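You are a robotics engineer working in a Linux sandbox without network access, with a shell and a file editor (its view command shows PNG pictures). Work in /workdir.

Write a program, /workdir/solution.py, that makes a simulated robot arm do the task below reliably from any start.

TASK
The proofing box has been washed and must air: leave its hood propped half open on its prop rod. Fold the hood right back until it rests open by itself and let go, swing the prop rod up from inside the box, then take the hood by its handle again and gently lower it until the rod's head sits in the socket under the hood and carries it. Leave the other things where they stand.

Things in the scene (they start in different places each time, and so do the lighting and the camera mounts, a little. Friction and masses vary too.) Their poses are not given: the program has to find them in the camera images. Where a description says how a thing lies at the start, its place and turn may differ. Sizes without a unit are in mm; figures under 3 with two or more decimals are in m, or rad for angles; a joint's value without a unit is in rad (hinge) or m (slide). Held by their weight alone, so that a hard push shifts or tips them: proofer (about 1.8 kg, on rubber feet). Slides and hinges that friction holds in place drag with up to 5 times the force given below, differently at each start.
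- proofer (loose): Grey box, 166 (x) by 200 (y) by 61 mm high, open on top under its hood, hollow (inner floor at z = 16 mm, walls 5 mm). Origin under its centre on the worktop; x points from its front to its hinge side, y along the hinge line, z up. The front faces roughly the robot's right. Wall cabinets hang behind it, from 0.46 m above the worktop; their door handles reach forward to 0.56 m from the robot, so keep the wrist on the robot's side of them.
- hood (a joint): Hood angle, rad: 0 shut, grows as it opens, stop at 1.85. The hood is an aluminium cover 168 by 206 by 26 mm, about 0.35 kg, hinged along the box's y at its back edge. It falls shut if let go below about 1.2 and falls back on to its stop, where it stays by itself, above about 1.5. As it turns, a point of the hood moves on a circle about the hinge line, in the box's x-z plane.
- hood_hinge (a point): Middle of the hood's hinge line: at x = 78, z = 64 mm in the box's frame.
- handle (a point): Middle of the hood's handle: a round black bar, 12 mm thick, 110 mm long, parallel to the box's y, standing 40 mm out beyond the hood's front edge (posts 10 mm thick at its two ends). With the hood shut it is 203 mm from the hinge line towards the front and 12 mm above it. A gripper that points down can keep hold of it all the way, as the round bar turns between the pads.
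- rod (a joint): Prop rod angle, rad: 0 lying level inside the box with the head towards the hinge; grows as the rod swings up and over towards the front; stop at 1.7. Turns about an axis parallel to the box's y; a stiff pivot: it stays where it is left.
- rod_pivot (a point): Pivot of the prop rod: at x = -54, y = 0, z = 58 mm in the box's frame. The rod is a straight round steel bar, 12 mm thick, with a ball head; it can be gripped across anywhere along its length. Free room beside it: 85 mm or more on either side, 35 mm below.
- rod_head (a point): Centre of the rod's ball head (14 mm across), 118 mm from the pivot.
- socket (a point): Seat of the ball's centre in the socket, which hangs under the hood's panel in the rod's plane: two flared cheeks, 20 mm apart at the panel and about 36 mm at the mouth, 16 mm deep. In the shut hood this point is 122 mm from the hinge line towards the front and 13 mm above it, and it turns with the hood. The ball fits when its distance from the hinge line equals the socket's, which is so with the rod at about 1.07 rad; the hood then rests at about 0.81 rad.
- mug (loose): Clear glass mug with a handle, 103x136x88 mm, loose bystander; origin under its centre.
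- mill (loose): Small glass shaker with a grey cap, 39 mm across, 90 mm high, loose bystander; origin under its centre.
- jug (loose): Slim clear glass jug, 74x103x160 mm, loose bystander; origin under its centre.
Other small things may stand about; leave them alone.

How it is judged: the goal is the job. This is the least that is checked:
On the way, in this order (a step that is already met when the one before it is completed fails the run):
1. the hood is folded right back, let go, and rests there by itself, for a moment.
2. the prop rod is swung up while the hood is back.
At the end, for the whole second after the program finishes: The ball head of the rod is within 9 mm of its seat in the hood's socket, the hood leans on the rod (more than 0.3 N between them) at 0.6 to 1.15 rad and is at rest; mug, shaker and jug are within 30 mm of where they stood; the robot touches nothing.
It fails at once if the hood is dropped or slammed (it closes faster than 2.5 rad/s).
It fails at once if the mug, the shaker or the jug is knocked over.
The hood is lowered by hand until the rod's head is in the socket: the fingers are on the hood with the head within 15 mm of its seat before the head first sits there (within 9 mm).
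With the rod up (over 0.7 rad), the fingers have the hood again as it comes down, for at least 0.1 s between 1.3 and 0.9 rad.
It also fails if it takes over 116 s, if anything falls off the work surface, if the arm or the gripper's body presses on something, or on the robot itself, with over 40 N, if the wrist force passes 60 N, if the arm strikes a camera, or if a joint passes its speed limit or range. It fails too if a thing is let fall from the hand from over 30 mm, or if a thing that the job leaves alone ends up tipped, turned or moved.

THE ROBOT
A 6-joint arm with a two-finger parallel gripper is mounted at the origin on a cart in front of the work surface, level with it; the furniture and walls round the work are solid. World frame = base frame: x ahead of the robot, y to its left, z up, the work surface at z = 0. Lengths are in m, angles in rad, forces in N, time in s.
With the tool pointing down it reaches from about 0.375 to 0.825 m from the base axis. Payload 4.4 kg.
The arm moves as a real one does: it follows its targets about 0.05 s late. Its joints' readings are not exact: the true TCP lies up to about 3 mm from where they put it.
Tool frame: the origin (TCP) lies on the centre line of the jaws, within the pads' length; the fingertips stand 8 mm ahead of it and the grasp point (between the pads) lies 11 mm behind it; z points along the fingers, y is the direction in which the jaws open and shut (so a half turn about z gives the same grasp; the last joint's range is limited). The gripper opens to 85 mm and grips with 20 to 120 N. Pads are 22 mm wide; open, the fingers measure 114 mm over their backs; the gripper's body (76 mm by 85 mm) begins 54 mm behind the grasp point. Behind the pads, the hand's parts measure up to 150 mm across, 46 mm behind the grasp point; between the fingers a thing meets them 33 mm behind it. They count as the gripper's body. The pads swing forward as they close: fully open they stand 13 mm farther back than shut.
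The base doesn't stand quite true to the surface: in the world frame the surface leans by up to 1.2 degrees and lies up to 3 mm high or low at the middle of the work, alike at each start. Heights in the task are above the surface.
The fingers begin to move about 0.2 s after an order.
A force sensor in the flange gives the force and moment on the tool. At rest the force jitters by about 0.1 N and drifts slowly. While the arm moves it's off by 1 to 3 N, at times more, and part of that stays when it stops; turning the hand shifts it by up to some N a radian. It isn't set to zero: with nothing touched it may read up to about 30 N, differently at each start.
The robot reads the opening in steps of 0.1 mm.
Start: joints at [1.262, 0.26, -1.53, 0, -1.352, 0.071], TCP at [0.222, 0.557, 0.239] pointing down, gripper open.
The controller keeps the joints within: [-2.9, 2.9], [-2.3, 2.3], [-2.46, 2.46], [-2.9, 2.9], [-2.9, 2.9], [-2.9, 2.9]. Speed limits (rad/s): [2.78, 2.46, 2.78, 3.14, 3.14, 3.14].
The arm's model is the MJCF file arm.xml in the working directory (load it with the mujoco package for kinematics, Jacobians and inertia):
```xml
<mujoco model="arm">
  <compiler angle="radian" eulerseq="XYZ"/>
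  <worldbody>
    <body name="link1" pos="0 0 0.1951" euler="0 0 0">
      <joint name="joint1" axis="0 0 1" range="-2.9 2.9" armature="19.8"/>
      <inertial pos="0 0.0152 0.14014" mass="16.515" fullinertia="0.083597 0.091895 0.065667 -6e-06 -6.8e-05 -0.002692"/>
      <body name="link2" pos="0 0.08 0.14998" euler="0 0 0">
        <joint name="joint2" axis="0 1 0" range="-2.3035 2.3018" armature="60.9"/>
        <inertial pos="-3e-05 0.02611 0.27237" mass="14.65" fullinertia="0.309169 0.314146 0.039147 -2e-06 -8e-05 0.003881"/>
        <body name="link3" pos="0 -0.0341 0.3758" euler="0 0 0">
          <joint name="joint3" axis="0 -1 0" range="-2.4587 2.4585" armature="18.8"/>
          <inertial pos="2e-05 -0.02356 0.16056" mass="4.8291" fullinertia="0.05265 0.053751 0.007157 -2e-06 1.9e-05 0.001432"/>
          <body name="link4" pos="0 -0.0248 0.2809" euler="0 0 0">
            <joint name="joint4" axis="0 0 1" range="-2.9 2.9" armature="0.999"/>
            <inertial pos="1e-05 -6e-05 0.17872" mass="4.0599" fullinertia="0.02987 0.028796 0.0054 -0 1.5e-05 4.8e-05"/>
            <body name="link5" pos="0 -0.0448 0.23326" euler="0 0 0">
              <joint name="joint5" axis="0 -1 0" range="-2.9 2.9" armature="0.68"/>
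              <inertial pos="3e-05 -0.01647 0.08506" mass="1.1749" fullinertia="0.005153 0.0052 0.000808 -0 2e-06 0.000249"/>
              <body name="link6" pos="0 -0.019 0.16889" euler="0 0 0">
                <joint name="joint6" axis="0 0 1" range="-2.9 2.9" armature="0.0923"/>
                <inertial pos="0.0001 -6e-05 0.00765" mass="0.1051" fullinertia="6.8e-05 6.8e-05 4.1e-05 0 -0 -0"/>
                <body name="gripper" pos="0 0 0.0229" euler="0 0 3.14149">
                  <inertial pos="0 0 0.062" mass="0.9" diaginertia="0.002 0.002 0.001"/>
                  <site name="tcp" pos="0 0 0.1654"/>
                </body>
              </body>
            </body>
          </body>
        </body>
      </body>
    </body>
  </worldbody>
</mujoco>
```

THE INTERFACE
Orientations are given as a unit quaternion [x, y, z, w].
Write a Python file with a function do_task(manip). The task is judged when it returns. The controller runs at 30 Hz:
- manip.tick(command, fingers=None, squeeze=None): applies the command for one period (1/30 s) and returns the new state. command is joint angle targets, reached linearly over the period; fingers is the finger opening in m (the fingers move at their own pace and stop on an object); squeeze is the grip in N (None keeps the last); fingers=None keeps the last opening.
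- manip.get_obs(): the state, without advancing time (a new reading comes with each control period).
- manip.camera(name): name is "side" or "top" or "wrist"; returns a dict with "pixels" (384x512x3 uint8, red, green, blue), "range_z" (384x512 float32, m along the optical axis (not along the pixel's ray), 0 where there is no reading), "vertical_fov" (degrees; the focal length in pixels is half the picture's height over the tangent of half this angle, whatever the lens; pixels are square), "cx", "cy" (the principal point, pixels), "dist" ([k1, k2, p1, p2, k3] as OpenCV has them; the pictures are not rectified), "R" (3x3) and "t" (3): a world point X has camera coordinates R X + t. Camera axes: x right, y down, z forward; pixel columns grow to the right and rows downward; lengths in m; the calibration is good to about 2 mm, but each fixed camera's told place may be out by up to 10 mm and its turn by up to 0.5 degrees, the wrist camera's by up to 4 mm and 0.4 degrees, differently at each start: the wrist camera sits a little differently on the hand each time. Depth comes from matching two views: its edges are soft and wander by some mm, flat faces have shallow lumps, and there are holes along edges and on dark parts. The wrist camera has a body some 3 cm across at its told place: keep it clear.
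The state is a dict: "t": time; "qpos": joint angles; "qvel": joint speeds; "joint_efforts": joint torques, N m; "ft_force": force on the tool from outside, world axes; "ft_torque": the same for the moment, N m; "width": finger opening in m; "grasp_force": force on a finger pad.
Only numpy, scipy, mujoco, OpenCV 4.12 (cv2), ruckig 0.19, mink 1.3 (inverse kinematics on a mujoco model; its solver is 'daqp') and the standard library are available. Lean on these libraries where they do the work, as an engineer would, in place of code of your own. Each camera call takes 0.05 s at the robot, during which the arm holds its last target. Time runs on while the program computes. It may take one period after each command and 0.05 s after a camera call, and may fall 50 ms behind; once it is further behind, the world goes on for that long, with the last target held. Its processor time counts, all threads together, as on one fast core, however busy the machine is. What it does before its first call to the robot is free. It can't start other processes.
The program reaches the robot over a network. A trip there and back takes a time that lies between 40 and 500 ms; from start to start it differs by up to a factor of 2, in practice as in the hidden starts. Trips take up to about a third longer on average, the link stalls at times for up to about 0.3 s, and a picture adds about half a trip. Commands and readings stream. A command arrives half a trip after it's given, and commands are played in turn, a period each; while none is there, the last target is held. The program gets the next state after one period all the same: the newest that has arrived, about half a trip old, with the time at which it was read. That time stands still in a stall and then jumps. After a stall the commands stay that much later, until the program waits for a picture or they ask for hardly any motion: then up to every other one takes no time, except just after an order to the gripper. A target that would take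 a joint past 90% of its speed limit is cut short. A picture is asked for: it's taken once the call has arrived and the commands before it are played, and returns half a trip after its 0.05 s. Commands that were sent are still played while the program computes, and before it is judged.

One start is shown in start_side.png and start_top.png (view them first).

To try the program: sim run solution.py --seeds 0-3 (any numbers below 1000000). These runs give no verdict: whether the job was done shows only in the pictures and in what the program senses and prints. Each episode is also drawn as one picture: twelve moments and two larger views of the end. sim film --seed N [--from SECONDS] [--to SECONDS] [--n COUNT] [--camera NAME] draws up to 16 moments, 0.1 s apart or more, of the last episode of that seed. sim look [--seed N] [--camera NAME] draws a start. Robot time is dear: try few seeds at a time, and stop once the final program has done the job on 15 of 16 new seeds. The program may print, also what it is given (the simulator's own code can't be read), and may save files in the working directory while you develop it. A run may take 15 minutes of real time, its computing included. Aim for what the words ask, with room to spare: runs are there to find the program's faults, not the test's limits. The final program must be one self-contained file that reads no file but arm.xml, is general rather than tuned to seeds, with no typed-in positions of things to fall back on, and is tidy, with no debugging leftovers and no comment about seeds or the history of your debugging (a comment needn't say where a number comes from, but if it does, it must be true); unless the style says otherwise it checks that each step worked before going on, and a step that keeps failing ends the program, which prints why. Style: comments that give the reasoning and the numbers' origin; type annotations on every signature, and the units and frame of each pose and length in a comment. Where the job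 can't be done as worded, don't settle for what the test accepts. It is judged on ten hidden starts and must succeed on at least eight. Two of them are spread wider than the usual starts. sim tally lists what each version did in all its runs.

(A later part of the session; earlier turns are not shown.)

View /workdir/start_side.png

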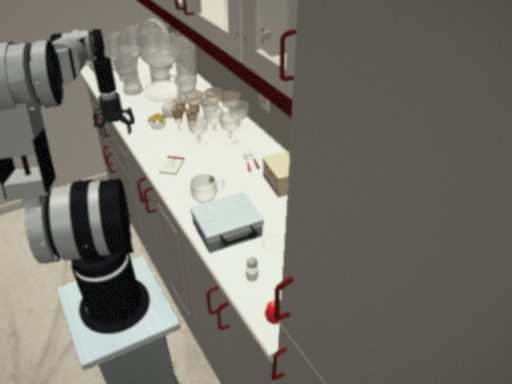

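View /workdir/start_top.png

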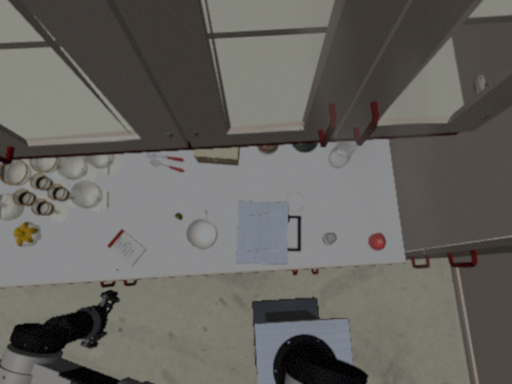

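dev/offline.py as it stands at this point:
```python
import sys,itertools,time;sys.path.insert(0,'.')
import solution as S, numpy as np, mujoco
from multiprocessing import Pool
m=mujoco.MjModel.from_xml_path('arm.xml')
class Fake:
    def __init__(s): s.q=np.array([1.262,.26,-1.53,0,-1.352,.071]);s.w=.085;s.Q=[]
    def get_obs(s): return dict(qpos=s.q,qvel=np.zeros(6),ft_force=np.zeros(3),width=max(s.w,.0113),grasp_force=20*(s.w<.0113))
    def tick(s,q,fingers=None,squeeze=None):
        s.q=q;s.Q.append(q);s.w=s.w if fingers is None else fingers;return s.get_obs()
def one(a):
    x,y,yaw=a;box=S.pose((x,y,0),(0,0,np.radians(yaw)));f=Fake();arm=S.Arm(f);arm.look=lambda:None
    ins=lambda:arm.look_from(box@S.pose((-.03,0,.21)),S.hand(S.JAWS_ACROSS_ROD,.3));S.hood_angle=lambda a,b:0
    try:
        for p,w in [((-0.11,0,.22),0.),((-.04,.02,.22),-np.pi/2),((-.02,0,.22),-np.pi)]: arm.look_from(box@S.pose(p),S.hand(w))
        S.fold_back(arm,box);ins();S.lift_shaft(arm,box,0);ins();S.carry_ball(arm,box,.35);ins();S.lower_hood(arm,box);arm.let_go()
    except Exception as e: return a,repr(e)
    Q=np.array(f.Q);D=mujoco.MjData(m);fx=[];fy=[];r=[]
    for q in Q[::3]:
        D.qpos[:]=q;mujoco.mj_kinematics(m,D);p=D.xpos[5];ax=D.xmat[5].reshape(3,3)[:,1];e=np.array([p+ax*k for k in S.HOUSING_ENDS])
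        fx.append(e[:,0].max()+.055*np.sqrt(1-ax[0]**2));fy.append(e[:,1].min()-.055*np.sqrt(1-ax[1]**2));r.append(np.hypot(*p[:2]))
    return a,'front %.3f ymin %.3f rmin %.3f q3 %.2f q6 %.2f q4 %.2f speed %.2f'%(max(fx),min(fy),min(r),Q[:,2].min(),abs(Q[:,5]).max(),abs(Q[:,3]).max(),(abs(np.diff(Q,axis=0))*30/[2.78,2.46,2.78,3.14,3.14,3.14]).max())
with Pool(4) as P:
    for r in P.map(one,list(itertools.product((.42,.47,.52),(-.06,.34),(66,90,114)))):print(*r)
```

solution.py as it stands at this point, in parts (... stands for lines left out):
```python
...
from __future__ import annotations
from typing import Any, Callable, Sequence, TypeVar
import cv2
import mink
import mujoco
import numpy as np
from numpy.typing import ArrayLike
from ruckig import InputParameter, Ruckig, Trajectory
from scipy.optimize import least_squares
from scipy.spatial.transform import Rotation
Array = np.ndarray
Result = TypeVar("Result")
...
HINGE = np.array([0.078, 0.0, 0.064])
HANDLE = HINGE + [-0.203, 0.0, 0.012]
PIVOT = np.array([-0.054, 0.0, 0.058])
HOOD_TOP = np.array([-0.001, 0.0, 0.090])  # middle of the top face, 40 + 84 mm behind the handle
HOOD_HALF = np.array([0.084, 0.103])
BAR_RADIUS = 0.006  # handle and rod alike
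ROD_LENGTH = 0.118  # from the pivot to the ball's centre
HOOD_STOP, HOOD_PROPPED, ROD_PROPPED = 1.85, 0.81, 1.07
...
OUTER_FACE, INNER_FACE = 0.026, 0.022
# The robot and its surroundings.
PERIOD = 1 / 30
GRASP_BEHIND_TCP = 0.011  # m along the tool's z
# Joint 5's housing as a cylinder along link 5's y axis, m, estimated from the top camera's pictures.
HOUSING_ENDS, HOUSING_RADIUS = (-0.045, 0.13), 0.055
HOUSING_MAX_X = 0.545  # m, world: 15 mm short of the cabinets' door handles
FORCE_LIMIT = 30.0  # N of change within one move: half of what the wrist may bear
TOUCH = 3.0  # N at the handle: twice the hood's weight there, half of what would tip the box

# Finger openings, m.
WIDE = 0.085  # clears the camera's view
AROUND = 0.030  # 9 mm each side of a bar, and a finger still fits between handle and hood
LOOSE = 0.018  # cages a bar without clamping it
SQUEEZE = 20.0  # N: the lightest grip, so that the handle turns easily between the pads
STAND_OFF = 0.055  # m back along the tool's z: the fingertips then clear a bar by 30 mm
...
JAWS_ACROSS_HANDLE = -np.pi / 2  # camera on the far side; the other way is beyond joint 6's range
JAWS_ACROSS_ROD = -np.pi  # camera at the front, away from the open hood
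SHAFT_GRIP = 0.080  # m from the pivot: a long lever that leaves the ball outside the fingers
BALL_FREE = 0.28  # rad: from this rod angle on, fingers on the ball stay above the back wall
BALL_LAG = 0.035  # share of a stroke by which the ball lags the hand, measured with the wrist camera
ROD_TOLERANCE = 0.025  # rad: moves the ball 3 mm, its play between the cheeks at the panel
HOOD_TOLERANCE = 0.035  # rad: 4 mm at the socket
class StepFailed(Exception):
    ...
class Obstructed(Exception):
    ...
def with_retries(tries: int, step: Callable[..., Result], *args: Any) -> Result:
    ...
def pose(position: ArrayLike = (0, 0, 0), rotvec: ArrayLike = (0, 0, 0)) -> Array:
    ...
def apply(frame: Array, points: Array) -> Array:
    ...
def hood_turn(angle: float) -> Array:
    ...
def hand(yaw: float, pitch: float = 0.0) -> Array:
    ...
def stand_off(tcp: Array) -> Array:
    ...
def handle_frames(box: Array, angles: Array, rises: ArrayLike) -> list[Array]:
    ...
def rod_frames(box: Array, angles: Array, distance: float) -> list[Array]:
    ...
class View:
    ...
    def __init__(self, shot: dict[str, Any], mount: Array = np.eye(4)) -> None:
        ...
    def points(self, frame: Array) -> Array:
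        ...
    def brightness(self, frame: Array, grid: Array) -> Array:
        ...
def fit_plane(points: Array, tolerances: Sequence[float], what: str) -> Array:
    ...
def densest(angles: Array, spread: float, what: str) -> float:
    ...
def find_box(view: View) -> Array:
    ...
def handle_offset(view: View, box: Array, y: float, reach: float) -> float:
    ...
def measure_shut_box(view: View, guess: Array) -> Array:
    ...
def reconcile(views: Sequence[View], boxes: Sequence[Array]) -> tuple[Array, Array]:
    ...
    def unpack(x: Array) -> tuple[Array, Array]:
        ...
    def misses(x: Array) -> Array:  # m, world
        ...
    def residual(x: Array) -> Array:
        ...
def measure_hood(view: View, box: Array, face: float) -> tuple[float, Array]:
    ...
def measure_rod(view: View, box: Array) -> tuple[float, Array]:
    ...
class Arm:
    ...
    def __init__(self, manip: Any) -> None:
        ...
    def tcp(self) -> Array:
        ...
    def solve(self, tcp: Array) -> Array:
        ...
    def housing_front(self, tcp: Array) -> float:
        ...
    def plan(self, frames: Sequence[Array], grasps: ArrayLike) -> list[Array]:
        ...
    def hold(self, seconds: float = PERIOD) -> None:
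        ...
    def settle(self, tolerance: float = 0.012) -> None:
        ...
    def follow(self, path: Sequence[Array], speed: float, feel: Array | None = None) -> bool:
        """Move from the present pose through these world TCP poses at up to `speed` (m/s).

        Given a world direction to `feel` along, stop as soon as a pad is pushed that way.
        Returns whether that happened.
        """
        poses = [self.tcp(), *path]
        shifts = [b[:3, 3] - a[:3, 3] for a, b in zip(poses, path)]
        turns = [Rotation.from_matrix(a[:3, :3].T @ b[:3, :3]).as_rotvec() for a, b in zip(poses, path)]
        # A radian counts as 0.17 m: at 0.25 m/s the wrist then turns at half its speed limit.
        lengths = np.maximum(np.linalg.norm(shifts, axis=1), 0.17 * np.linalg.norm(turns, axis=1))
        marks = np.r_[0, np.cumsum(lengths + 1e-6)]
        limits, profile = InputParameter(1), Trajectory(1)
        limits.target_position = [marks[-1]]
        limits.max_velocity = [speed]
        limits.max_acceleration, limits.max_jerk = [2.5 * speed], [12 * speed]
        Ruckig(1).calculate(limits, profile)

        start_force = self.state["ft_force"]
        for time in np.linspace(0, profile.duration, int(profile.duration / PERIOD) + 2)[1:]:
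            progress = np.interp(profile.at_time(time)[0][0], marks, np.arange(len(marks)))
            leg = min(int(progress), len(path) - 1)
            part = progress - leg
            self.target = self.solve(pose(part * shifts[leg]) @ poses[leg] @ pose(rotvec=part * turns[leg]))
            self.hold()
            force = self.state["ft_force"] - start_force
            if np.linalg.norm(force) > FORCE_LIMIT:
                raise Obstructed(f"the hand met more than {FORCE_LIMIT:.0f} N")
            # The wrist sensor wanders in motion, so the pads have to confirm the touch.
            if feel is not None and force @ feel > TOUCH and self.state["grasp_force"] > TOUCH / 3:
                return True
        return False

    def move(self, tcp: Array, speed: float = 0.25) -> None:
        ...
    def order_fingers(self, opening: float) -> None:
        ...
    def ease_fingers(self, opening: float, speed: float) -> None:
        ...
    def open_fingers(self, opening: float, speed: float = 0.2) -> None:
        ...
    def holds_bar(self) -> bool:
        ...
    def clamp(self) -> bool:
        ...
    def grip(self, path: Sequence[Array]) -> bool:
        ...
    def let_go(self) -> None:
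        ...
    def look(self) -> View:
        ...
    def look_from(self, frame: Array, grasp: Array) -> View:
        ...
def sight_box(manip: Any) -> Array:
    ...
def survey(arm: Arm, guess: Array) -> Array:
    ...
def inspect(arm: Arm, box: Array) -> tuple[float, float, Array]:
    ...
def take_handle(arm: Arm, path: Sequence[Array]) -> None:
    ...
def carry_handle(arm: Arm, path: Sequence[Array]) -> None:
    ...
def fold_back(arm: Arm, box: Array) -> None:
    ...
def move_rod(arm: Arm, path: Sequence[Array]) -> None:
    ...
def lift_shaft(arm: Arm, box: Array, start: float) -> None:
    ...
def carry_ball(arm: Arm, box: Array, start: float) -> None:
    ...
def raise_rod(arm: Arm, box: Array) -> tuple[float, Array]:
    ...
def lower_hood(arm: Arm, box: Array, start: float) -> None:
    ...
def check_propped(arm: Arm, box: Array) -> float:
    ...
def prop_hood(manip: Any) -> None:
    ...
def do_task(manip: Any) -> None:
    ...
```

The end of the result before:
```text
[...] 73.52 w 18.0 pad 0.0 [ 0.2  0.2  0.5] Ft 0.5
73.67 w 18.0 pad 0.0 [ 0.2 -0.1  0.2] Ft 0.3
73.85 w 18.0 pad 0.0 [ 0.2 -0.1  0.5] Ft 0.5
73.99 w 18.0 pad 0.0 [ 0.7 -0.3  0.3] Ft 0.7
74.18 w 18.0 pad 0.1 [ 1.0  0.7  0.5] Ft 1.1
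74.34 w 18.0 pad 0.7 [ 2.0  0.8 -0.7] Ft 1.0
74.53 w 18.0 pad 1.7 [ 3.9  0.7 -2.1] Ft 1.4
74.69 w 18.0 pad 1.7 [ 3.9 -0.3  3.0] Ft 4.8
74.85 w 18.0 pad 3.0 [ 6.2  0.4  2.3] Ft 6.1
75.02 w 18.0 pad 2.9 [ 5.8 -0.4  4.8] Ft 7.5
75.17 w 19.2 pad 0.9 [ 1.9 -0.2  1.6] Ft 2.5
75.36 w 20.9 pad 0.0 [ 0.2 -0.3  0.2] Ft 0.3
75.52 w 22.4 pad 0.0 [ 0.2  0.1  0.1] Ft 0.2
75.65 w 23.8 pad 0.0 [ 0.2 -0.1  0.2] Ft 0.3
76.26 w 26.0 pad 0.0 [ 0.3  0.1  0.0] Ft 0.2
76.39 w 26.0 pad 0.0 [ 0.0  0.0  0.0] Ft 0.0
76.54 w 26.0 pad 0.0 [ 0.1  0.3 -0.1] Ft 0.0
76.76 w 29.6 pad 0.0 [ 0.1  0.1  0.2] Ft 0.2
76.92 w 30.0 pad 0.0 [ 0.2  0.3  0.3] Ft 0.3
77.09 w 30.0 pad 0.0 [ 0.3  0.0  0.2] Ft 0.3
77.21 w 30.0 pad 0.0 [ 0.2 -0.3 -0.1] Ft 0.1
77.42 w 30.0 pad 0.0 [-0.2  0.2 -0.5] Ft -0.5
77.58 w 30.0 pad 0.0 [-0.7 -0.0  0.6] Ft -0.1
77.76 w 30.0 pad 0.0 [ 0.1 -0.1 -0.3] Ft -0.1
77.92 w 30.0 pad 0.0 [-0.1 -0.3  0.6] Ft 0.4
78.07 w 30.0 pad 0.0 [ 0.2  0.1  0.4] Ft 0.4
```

```bash
cd /workdir; python - <<'E'
s=open('solution.py').read()
def R(a,b):
    global s
    assert s.count(a)==1,(a,s.count(a)); s=s.replace(a,b)
R("TOUCH = 3.0  # N at the handle: twice the hood's weight there, half of what would tip the box","TOUCH = 2.0  # N: above the hinge's drag at the handle, below the 6 N at which the box starts to rock")
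R("> TOUCH / 3:","> 0.4 * TOUCH:")
R("            # The wrist sensor wanders in motion, so the pads have to confirm the touch.\n","            # The wrist sensor wanders in motion, so the pads have to confirm the touch. Their\n            # reading is about half of a one-sided push.\n")
open('solution.py','w').write(s)
o=open('dev/offline.py').read().replace("(.42,.47,.52),(-.06,.34),(66,90,114)","(.51,.53),(-.06,.1,.32),(71,109)").replace("S.lower_hood(arm,box)","low(arm,box)").replace("def one(a)","def low(arm,box):\n    try: S.lower_hood(arm,box,1.85)\n    except S.StepFailed as e:\n        if 'seat' not in str(e): raise\ndef one(a)")
open('dev/offline.py','w').write(o)
E
OMP_NUM_THREADS=1 python dev/offline.py; sed -n '1,75p;255,600p' solution.py; awk 'length>104' solution.py
```

```text
(0.51, -0.06, 71) front 0.550 ymin -0.223 rmin 0.380 q3 -2.18 q6 2.16 q4 0.36 speed 0.55
(0.51, -0.06, 109) front 0.545 ymin -0.293 rmin 0.294 q3 -2.37 q6 2.37 q4 0.62 speed 0.75
(0.51, 0.1, 71) front 0.559 ymin -0.066 rmin 0.388 q3 -2.27 q6 2.47 q4 0.31 speed 0.51
(0.51, 0.1, 109) front 0.545 ymin -0.106 rmin 0.423 q3 -2.17 q6 1.89 q4 0.45 speed 0.58
(0.51, 0.32, 71) front 0.558 ymin 0.147 rmin 0.449 q3 -2.12 q6 2.77 q4 0.24 speed 0.50
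(0.51, 0.32, 109) front 0.546 ymin 0.122 rmin 0.500 q3 -1.95 q6 2.16 q4 0.34 speed 0.53
(0.53, -0.06, 71) front 0.548 ymin -0.215 rmin 0.380 q3 -2.20 q6 2.23 q4 0.36 speed 0.55
(0.53, -0.06, 109) StepFailed('the box stands too far under the wall cabinets')
(0.53, 0.1, 71) front 0.561 ymin -0.062 rmin 0.382 q3 -2.29 q6 2.55 q4 0.30 speed 0.52
(0.53, 0.1, 109) front 0.543 ymin -0.115 rmin 0.407 q3 -2.23 q6 1.92 q4 0.50 speed 0.60
(0.53, 0.32, 71) front 0.565 ymin 0.151 rmin 0.457 q3 -2.10 q6 2.83 q4 0.29 speed 0.50
(0.53, 0.32, 109) front 0.543 ymin 0.115 rmin 0.479 q3 -1.99 q6 2.20 q4 0.35 speed 0.53
"""Prop the hood of the proofing box half open on its rod.

The top camera finds the box roughly. Three wrist views then fix the box and the wrist camera's
true seat on the hand. The hood is folded back, the rod is swung up and the hood is lowered on
to it; the wrist camera checks each of these steps and follows any shift of the box.

Units: m, rad, s and N throughout. A pose is a 4x4 matrix. Frames:
  world  the robot's base frame.
  box    origin under the box's centre, x towards the hinge, y along it (roughly towards the
         robot), z up. A variable named `box` is this frame's pose in the world.
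  tool   origin at the TCP, z along the fingers, y along the jaws' travel; the camera is on the
         +x side. A variable named `tcp` is this frame's pose in the world.
"""
from __future__ import annotations

from typing import Any, Callable, Sequence, TypeVar

import cv2
import mink
import mujoco
import numpy as np
from numpy.typing import ArrayLike
from ruckig import InputParameter, Ruckig, Trajectory
from scipy.optimize import least_squares
from scipy.spatial.transform import Rotation

Array = np.ndarray
Result = TypeVar("Result")

# The box, from the task's description: m in the box frame with the hood shut, and rad.
HINGE = np.array([0.078, 0.0, 0.064])
HANDLE = HINGE + [-0.203, 0.0, 0.012]
PIVOT = np.array([-0.054, 0.0, 0.058])
HOOD_TOP = np.array([-0.001, 0.0, 0.090])  # middle of the top face, 40 + 84 mm behind the handle
HOOD_HALF = np.array([0.084, 0.103])
BAR_RADIUS = 0.006  # handle and rod alike
ROD_LENGTH = 0.118  # from the pivot to the ball's centre
HOOD_STOP, HOOD_PROPPED, ROD_PROPPED = 1.85, 0.81, 1.07
# Distance of the hood panel's faces from the hinge line, m: the outer one is the hood's height,
# the inner one was measured with the wrist camera.
OUTER_FACE, INNER_FACE = 0.026, 0.022

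# The robot and its surroundings.
PERIOD = 1 / 30
GRASP_BEHIND_TCP = 0.011  # m along the tool's z
# Joint 5's housing as a cylinder along link 5's y axis, m, estimated from the top camera's pictures.
HOUSING_ENDS, HOUSING_RADIUS = (-0.045, 0.13), 0.055
HOUSING_MAX_X = 0.545  # m, world: 15 mm short of the cabinets' door handles
FORCE_LIMIT = 30.0  # N of change within one move: half of what the wrist may bear
TOUCH = 2.0  # N: above the hinge's drag at the handle, below the 6 N at which the box starts to rock

# Finger openings, m.
WIDE = 0.085  # clears the camera's view
AROUND = 0.030  # 9 mm each side of a bar, and a finger still fits between handle and hood
LOOSE = 0.018  # cages a bar without clamping it
SQUEEZE = 20.0  # N: the lightest grip, so that the handle turns easily between the pads
STAND_OFF = 0.055  # m back along the tool's z: the fingertips then clear a bar by 30 mm

# Hand yaws about the box's z, rad.
JAWS_ACROSS_HANDLE = -np.pi / 2  # camera on the far side; the other way is beyond joint 6's range
JAWS_ACROSS_ROD = -np.pi  # camera at the front, away from the open hood

SHAFT_GRIP = 0.080  # m from the pivot: a long lever that leaves the ball outside the fingers
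BALL_FREE = 0.28  # rad: from this rod angle on, fingers on the ball stay above the back wall
BALL_LAG = 0.035  # share of a stroke by which the ball lags the hand, measured with the wrist camera
ROD_TOLERANCE = 0.025  # rad: moves the ball 3 mm, its play between the cheeks at the panel
HOOD_TOLERANCE = 0.035  # rad: 4 mm at the socket


class StepFailed(Exception):
    """A step did not work; the message says why."""


class Obstructed(Exception):
    """The hand ran into something; unlike a failed step, this is never tried again."""
    def unpack(x: Array) -> tuple[Array, Array]:
        return pose(x[:3], x[3:6]), boxes[0] @ pose(x[6:9], x[9:])

    def misses(x: Array) -> Array:  # m, world
        mount, box = unpack(x)
        return np.ravel([apply(view.camera @ mount, local) - apply(box, marks)
                         for view, local in zip(views, seen)])

    def residual(x: Array) -> Array:
        # The priors, about half the stated 4 mm and 0.4 degrees, hold what yawing cannot reveal.
        return np.r_[misses(x) / 0.0005, x[:3] / 0.002, x[3:6] / 0.004]

    fit = least_squares(residual, np.zeros(12), x_scale=0.001).x
    if np.abs(misses(fit)).max() > 0.003:
        raise StepFailed("the wrist views disagree about the box")
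    return unpack(fit)


def measure_hood(view: View, box: Array, face: float) -> tuple[float, Array]:
    """Angle (rad) of the raised hood, and the box pose with x and yaw brought up to date.

    `face` (m) names the side of the panel in view. The panel's slope gives the angle whatever
    the box has done; its offset and skew then show how the box has slid.
    """
    points = view.points(box)
    radius = np.hypot(points[:, 0] - HINGE[0], points[:, 2] - HINGE[2])
    # Keep clear of the rims, the socket, the rod and the fingers.
    keep = (np.abs(radius - 0.095) < 0.055) & (np.abs(np.abs(points[:, 1]) - 0.057) < 0.03)
    points, radius = points[keep], radius[keep]
    angles = (np.arctan2(points[:, 2] - HINGE[2], HINGE[0] - points[:, 0])
              - np.arcsin(face / radius))
    rough = densest(angles[(angles > 0.3) & (angles < 2.1)], 0.04, "the raised hood")
    local = apply(hood_turn(-rough), points) - HINGE - [0, 0, face]
    local = local[(np.abs(local[:, 2]) < 0.008) & (local[:, 0] < 0)]
    slope, skew, offset = fit_plane(local, (0.003, 0.002, 0.0015), "the hood's panel")
    angle = float(rough - np.arctan(slope))
    slide = pose(HINGE + [offset / np.sin(angle), 0, 0], (0, 0, -skew / np.sin(angle)))
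    return angle, box @ slide @ pose(-HINGE)


def measure_rod(view: View, box: Array) -> tuple[float, Array]:
    """Angle (rad) of the rod, seen from the front, and the box pose with y brought up to date."""
    x, y, z = (view.points(box) - PIVOT).T
    radius = np.hypot(x, z)
    keep = (np.abs(radius - 0.08) < 0.028) & (np.abs(y) < 0.02)  # the shaft's outer half
    y, angles = y[keep], np.arctan2(z[keep], x[keep]) - np.arcsin(BAR_RADIUS / radius[keep])
    rough = densest(angles[(angles > -0.15) & (angles < 1.8)], 0.03, "the rod")
    middle = np.median(y[np.abs(angles - rough) < 0.05])
    # Only the crest lies a full radius above the axis; the flanks blur into the background.
    crest = (np.abs(angles - rough) < 0.06) & (np.abs(y - middle) < 0.002)
    return densest(angles[crest], 0.03, "the rod's crest"), box @ pose((0, middle, 0))


# ---------------------------------------------------------------- moving

class Arm:
    """Smooth, force-guarded motion of the TCP, with the fingers and the wrist camera."""

    def __init__(self, manip: Any) -> None:
        self.kinematics = mink.Configuration(mujoco.MjModel.from_xml_path("arm.xml"))
        self.task = mink.FrameTask("tcp", "site", position_cost=1.0, orientation_cost=0.3)
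        self.manip = manip
        self.state = manip.get_obs()
        self.target = np.array(self.state["qpos"])  # the last joint command, rad
        self.opening = WIDE  # the last finger command, m
        self.mount = np.eye(4)  # the wrist camera's true pose in its told frame

    def tcp(self) -> Array:
        """The commanded world pose of the TCP."""
        self.kinematics.update(self.target)
        return self.kinematics.get_transform_frame_to_world("tcp", "site").as_matrix()

    def solve(self, tcp: Array) -> Array:
        """Joint angles (rad) near the present ones for a world pose; the model is left there."""
        self.kinematics.update(self.target)
        self.task.set_target(mink.SE3.from_matrix(tcp))
        for _ in range(40):
            step = mink.solve_ik(self.kinematics, [self.task], 1.0, "daqp", 1e-6)
            # Steps of 0.3 rad at most keep a distant goal on the same branch.
            self.kinematics.integrate_inplace(step, 0.3 / max(np.abs(step).max(), 0.3))
            if np.abs(self.task.compute_error(self.kinematics)).max() < 2e-5:
                return self.kinematics.q
        raise StepFailed("a pose is out of the arm's reach")

    def housing_front(self, tcp: Array) -> float:
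        """Largest world x (m) of the wrist's housing with the TCP at this world pose."""
        self.solve(tcp)
        link = self.kinematics.get_transform_frame_to_world("link5", "body").as_matrix()
        ends = link[0, 3] + link[0, 1] * np.array(HOUSING_ENDS)
        return float(ends.max() + HOUSING_RADIUS * np.sqrt(1 - link[0, 1] ** 2))

    def plan(self, frames: Sequence[Array], grasps: ArrayLike) -> list[Array]:
        """World TCP poses with the tool at `grasps` (one pose, or one each) in these world frames.

        The hand leans towards the robot, about the frames' x, as far as the cabinets demand.
        """
        for lean in np.radians(np.arange(0, 31, 2)):
            path = list(np.array(frames) @ pose(rotvec=(-lean, 0, 0)) @ np.array(grasps))
            probes = [stand_off(path[0]), stand_off(path[-1]), *path[::8]]
            if all(self.housing_front(tcp) < HOUSING_MAX_X for tcp in probes):
                return path
        raise StepFailed("the box stands too far under the wall cabinets")

    def hold(self, seconds: float = PERIOD) -> None:
        """Send the present joint target for this long."""
        for _ in range(round(seconds / PERIOD)):
            self.state = self.manip.tick(self.target)

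    def settle(self, tolerance: float = 0.012) -> None:
        """Wait until the late readings show the arm at rest within `tolerance` (rad) of its target.

        Joint friction leaves up to about 0.01 rad, which the servo works off only when nothing
        is touched; so after 2 s anything under 0.02 rad will do.
        """
        still = 0
        for tick in range(round(4 / PERIOD)):
            self.hold()
            allowed = tolerance if tick * PERIOD < 2 else 0.02
            near = np.abs(self.state["qpos"] - self.target).max() < allowed
            still = still + 1 if near and np.abs(self.state["qvel"]).max() < 0.01 else 0
            if still == 3:
                return
        raise StepFailed("the arm does not reach its target")

    def follow(self, path: Sequence[Array], speed: float, feel: Array | None = None) -> bool:
        """Move from the present pose through these world TCP poses at up to `speed` (m/s).

        Given a world direction to `feel` along, stop as soon as a pad is pushed that way.
        Returns whether that happened.
        """
        poses = [self.tcp(), *path]
        shifts = [b[:3, 3] - a[:3, 3] for a, b in zip(poses, path)]
        turns = [Rotation.from_matrix(a[:3, :3].T @ b[:3, :3]).as_rotvec() for a, b in zip(poses, path)]
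        # A radian counts as 0.17 m: at 0.25 m/s the wrist then turns at half its speed limit.
        lengths = np.maximum(np.linalg.norm(shifts, axis=1), 0.17 * np.linalg.norm(turns, axis=1))
        marks = np.r_[0, np.cumsum(lengths + 1e-6)]
        limits, profile = InputParameter(1), Trajectory(1)
        limits.target_position = [marks[-1]]
        limits.max_velocity = [speed]
        limits.max_acceleration, limits.max_jerk = [2.5 * speed], [12 * speed]
        Ruckig(1).calculate(limits, profile)

        start_force = self.state["ft_force"]
        for time in np.linspace(0, profile.duration, int(profile.duration / PERIOD) + 2)[1:]:
            progress = np.interp(profile.at_time(time)[0][0], marks, np.arange(len(marks)))
            leg = min(int(progress), len(path) - 1)
            part = progress - leg
            self.target = self.solve(pose(part * shifts[leg]) @ poses[leg] @ pose(rotvec=part * turns[leg]))
            self.hold()
            force = self.state["ft_force"] - start_force
            if np.linalg.norm(force) > FORCE_LIMIT:
                raise Obstructed(f"the hand met more than {FORCE_LIMIT:.0f} N")
            # The wrist sensor wanders in motion, so the pads have to confirm the touch. Their
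            # reading is about half of a one-sided push.
            if feel is not None and force @ feel > TOUCH and self.state["grasp_force"] > 0.4 * TOUCH:
                return True
        return False

    def move(self, tcp: Array, speed: float = 0.25) -> None:
        """Move straight to a world pose at up to `speed` (m/s)."""
        self.follow([tcp], speed)

    def order_fingers(self, opening: float) -> None:
        """Start the fingers towards an opening (m); takes one period."""
        self.opening = opening
        self.state = self.manip.tick(self.target, fingers=opening, squeeze=SQUEEZE)

    def ease_fingers(self, opening: float, speed: float) -> None:
        """Lead the fingers to an opening (m) at `speed` (m/s), slower than their own pace."""
        ticks = int(abs(opening - self.opening) / speed / PERIOD) + 2
        for width in np.linspace(self.opening, opening, ticks)[1:]:
            self.order_fingers(width)

    def open_fingers(self, opening: float, speed: float = 0.2) -> None:
        """Bring the fingers to an opening (m) at up to `speed` (m/s) and wait until they are there."""
        self.ease_fingers(opening, speed)
        for _ in range(round(3 / PERIOD)):
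            if abs(self.state["width"] - opening) < 0.002:
                return
            self.hold()
        raise StepFailed("the fingers do not reach their opening")

    def holds_bar(self) -> bool:
        """Whether the pads are pressing on something as thick as the handle, the rod or its ball."""
        return (abs(self.state["width"] - 2 * BAR_RADIUS) < 0.003
                and self.state["grasp_force"] > SQUEEZE / 2)

    def clamp(self) -> bool:
        """Close gently on the bar between the fingers; returns whether it is there."""
        self.ease_fingers(0.008, 0.04)
        self.order_fingers(0.0)
        for _ in range(round(2 / PERIOD)):
            self.hold()
            if self.holds_bar():
                self.opening = self.state["width"]
                return True
        return False

    def grip(self, path: Sequence[Array]) -> bool:
        """Come down on a bar at the first of these world poses; returns whether it is held.

        A joint that reverses loses up to 0.01 rad (3 mm) to friction, enough to shove the box.
        So each joint comes up to the grasp in the direction in which the path will take it on.
        """
        start = self.solve(path[0])
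        heading = np.sign(self.solve(path[len(path) // 4]) - start)
        self.order_fingers(AROUND)
        self.move(stand_off(path[0]))
        self.open_fingers(AROUND)
        self.move(path[0], 0.08)
        for goal in (start - 0.004 * heading, start):
            self.target = goal
            self.settle(0.0015)
        return self.clamp()

    def let_go(self) -> None:
        """Open round the bar, slowly enough for it to settle against a pad, and withdraw."""
        self.open_fingers(AROUND, 0.04)
        self.move(stand_off(self.tcp()), 0.1)

    def look(self) -> View:
        """A wrist view, taken at rest."""
        self.settle()
        return View(self.manip.camera("wrist"), self.mount)

    def look_from(self, frame: Array, grasp: Array) -> View:
        """A wrist view, fingers wide, with the tool at `grasp` in this world frame."""
        self.move(self.plan([frame], grasp)[0])
        self.open_fingers(WIDE)
        return self.look()


# ---------------------------------------------------------------- the job

def sight_box(manip: Any) -> Array:
    """Rough box pose from a new picture of the top camera."""
    return find_box(View(manip.camera("top")))


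def survey(arm: Arm, guess: Array) -> Array:
    """Box pose from three wrist views a quarter turn apart; also calibrates the wrist camera."""
    # Grasp point (m, box frame) and yaw of views that show hood and handle above the fingers.
    stations = [((-0.11, 0, 0.22), 0.0), ((-0.04, 0.02, 0.22), -np.pi / 2), ((-0.02, 0, 0.22), -np.pi)]
    views = [arm.look_from(guess @ pose(point), hand(yaw)) for point, yaw in stations]
    arm.mount, box = reconcile(views, [measure_shut_box(view, guess) for view in views])
    return box


def inspect(arm: Arm, box: Array) -> tuple[float, float, Array]:
    """Look into the open box, hands off, and check that the hood rests on its stop.

    Returns the hood's and the rod's angles (rad) and the box pose as it is now.
    """
    # From here (m, box frame) the fingertips are 25 mm or more above the raised rod.
    view = arm.look_from(box @ pose((-0.03, 0, 0.21)), hand(JAWS_ACROSS_ROD, 0.3))
    hood, box = measure_hood(view, box, INNER_FACE)
    if abs(hood - HOOD_STOP) > 2 * HOOD_TOLERANCE:
        raise StepFailed(f"the hood stands at {hood:.2f} rad, not on its stop")
    rod, box = measure_rod(view, box)
    print(f"Hood back at {hood:.3f} rad, rod at {rod:.3f} rad.")
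    return hood, rod, box


def take_handle(arm: Arm, path: Sequence[Array]) -> None:
    """Grip the handle of the resting hood at the first of these world poses."""
    if not arm.grip(path):
        arm.let_go()
        raise StepFailed("the fingers missed the handle")


def carry_handle(arm: Arm, path: Sequence[Array]) -> None:
    """Take the gripped handle through these world poses and check that it is still held."""
    arm.follow(path, 0.045)  # m/s: turns the hood at 0.22 rad/s
    arm.settle()
    if not arm.holds_bar():
        raise StepFailed("the fingers lost the handle")


def fold_back(arm: Arm, box: Array) -> None:
    """Take the shut hood back to its stop and let go.

    While it is clamped the handle rolls down the front pad, a radius per radian, so the hand
    starts 4 mm deep and rises by nearly as much as the bar rolls. Near the upright a clamped
    handle would turn any error in height into a large force; there the fingers only cage it.
    """
    loosen_at = 1.05  # rad: steep enough for the front pad alone to push the hood without jamming
    angles = np.linspace(0, HOOD_STOP + 0.01, 38)  # a stiff hood trails by the cage's play
    rises = 0.9 * BAR_RADIUS * np.minimum(angles, loosen_at) - 0.004
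    path = arm.plan(handle_frames(box, angles, rises), hand(JAWS_ACROSS_HANDLE))
    clamped = np.sum(angles <= loosen_at)
    with_retries(2, take_handle, arm, path[:clamped])
    carry_handle(arm, path[:clamped])
    arm.open_fingers(LOOSE, 0.02)
    arm.follow(path[clamped:], 0.06)
    arm.settle()
    arm.let_go()


def move_rod(arm: Arm, path: Sequence[Array]) -> None:
    """Grip the rod at the first of these world poses, carry it through the rest and withdraw."""
    if arm.grip(path):
        arm.follow(path, 0.035)
        arm.settle()
    else:
        print("The fingers missed the rod; looking again.")
    arm.let_go()
    arm.order_fingers(WIDE)


def lift_shaft(arm: Arm, box: Array, start: float) -> None:
    """Raise the rod from `start` (rad) by its shaft, just until the ball can be gripped.

    The hand turns with the rod, so nothing twists between the pads. Such a grip has no give and
    pushes on the box as errors add up, which is why the stroke is short.
    """
    frames = rod_frames(box, np.linspace(start, BALL_FREE + 0.11, 9), SHAFT_GRIP)
    # Starting tipped 0.1 rad towards the hood, which leans back 0.28, keeps the wrist's swing small.
    move_rod(arm, arm.plan(frames, hand(JAWS_ACROSS_ROD, -0.1)))


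def carry_ball(arm: Arm, box: Array, start: float) -> None:
    """Swing the rod from `start` (rad) by its ball to where the ball fits the socket.

    The ball spins between the pads, so the hand need not turn and an offset in the box's measured
    place hardly changes the arc. Any lean is taken about the rod, which keeps the shaft from
    wedging between the pads.
    """
    angles = np.linspace(start, ROD_PROPPED + BALL_LAG * (ROD_PROPPED - start), 17)
    # Tipped 0.25 rad to the front, the gripper's body stays 30 mm clear of the hood's socket.
    grasps = [hand(JAWS_ACROSS_ROD, 0.25 - angle) for angle in angles]
    move_rod(arm, arm.plan(rod_frames(box, angles, ROD_LENGTH), grasps))


def raise_rod(arm: Arm, box: Array) -> tuple[float, Array]:
    """Work the rod until the camera sees it right. Returns the hood's angle (rad) and the box pose."""
    for strokes_left in range(4, -1, -1):  # two are needed, two are spare
        hood, rod, box = with_retries(2, inspect, arm, box)
        if abs(rod - ROD_PROPPED) < ROD_TOLERANCE:
            return hood, box
        if strokes_left:
            stroke = lift_shaft if rod < BALL_FREE else carry_ball
            stroke(arm, box, rod)
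    raise StepFailed(f"the rod stays at {rod:.2f} rad instead of {ROD_PROPPED}")


def lower_hood(arm: Arm, box: Array, start: float) -> None:
            self.target = self.solve(pose(part * shifts[leg]) @ poses[leg] @ pose(rotvec=part * turns[leg]))
```

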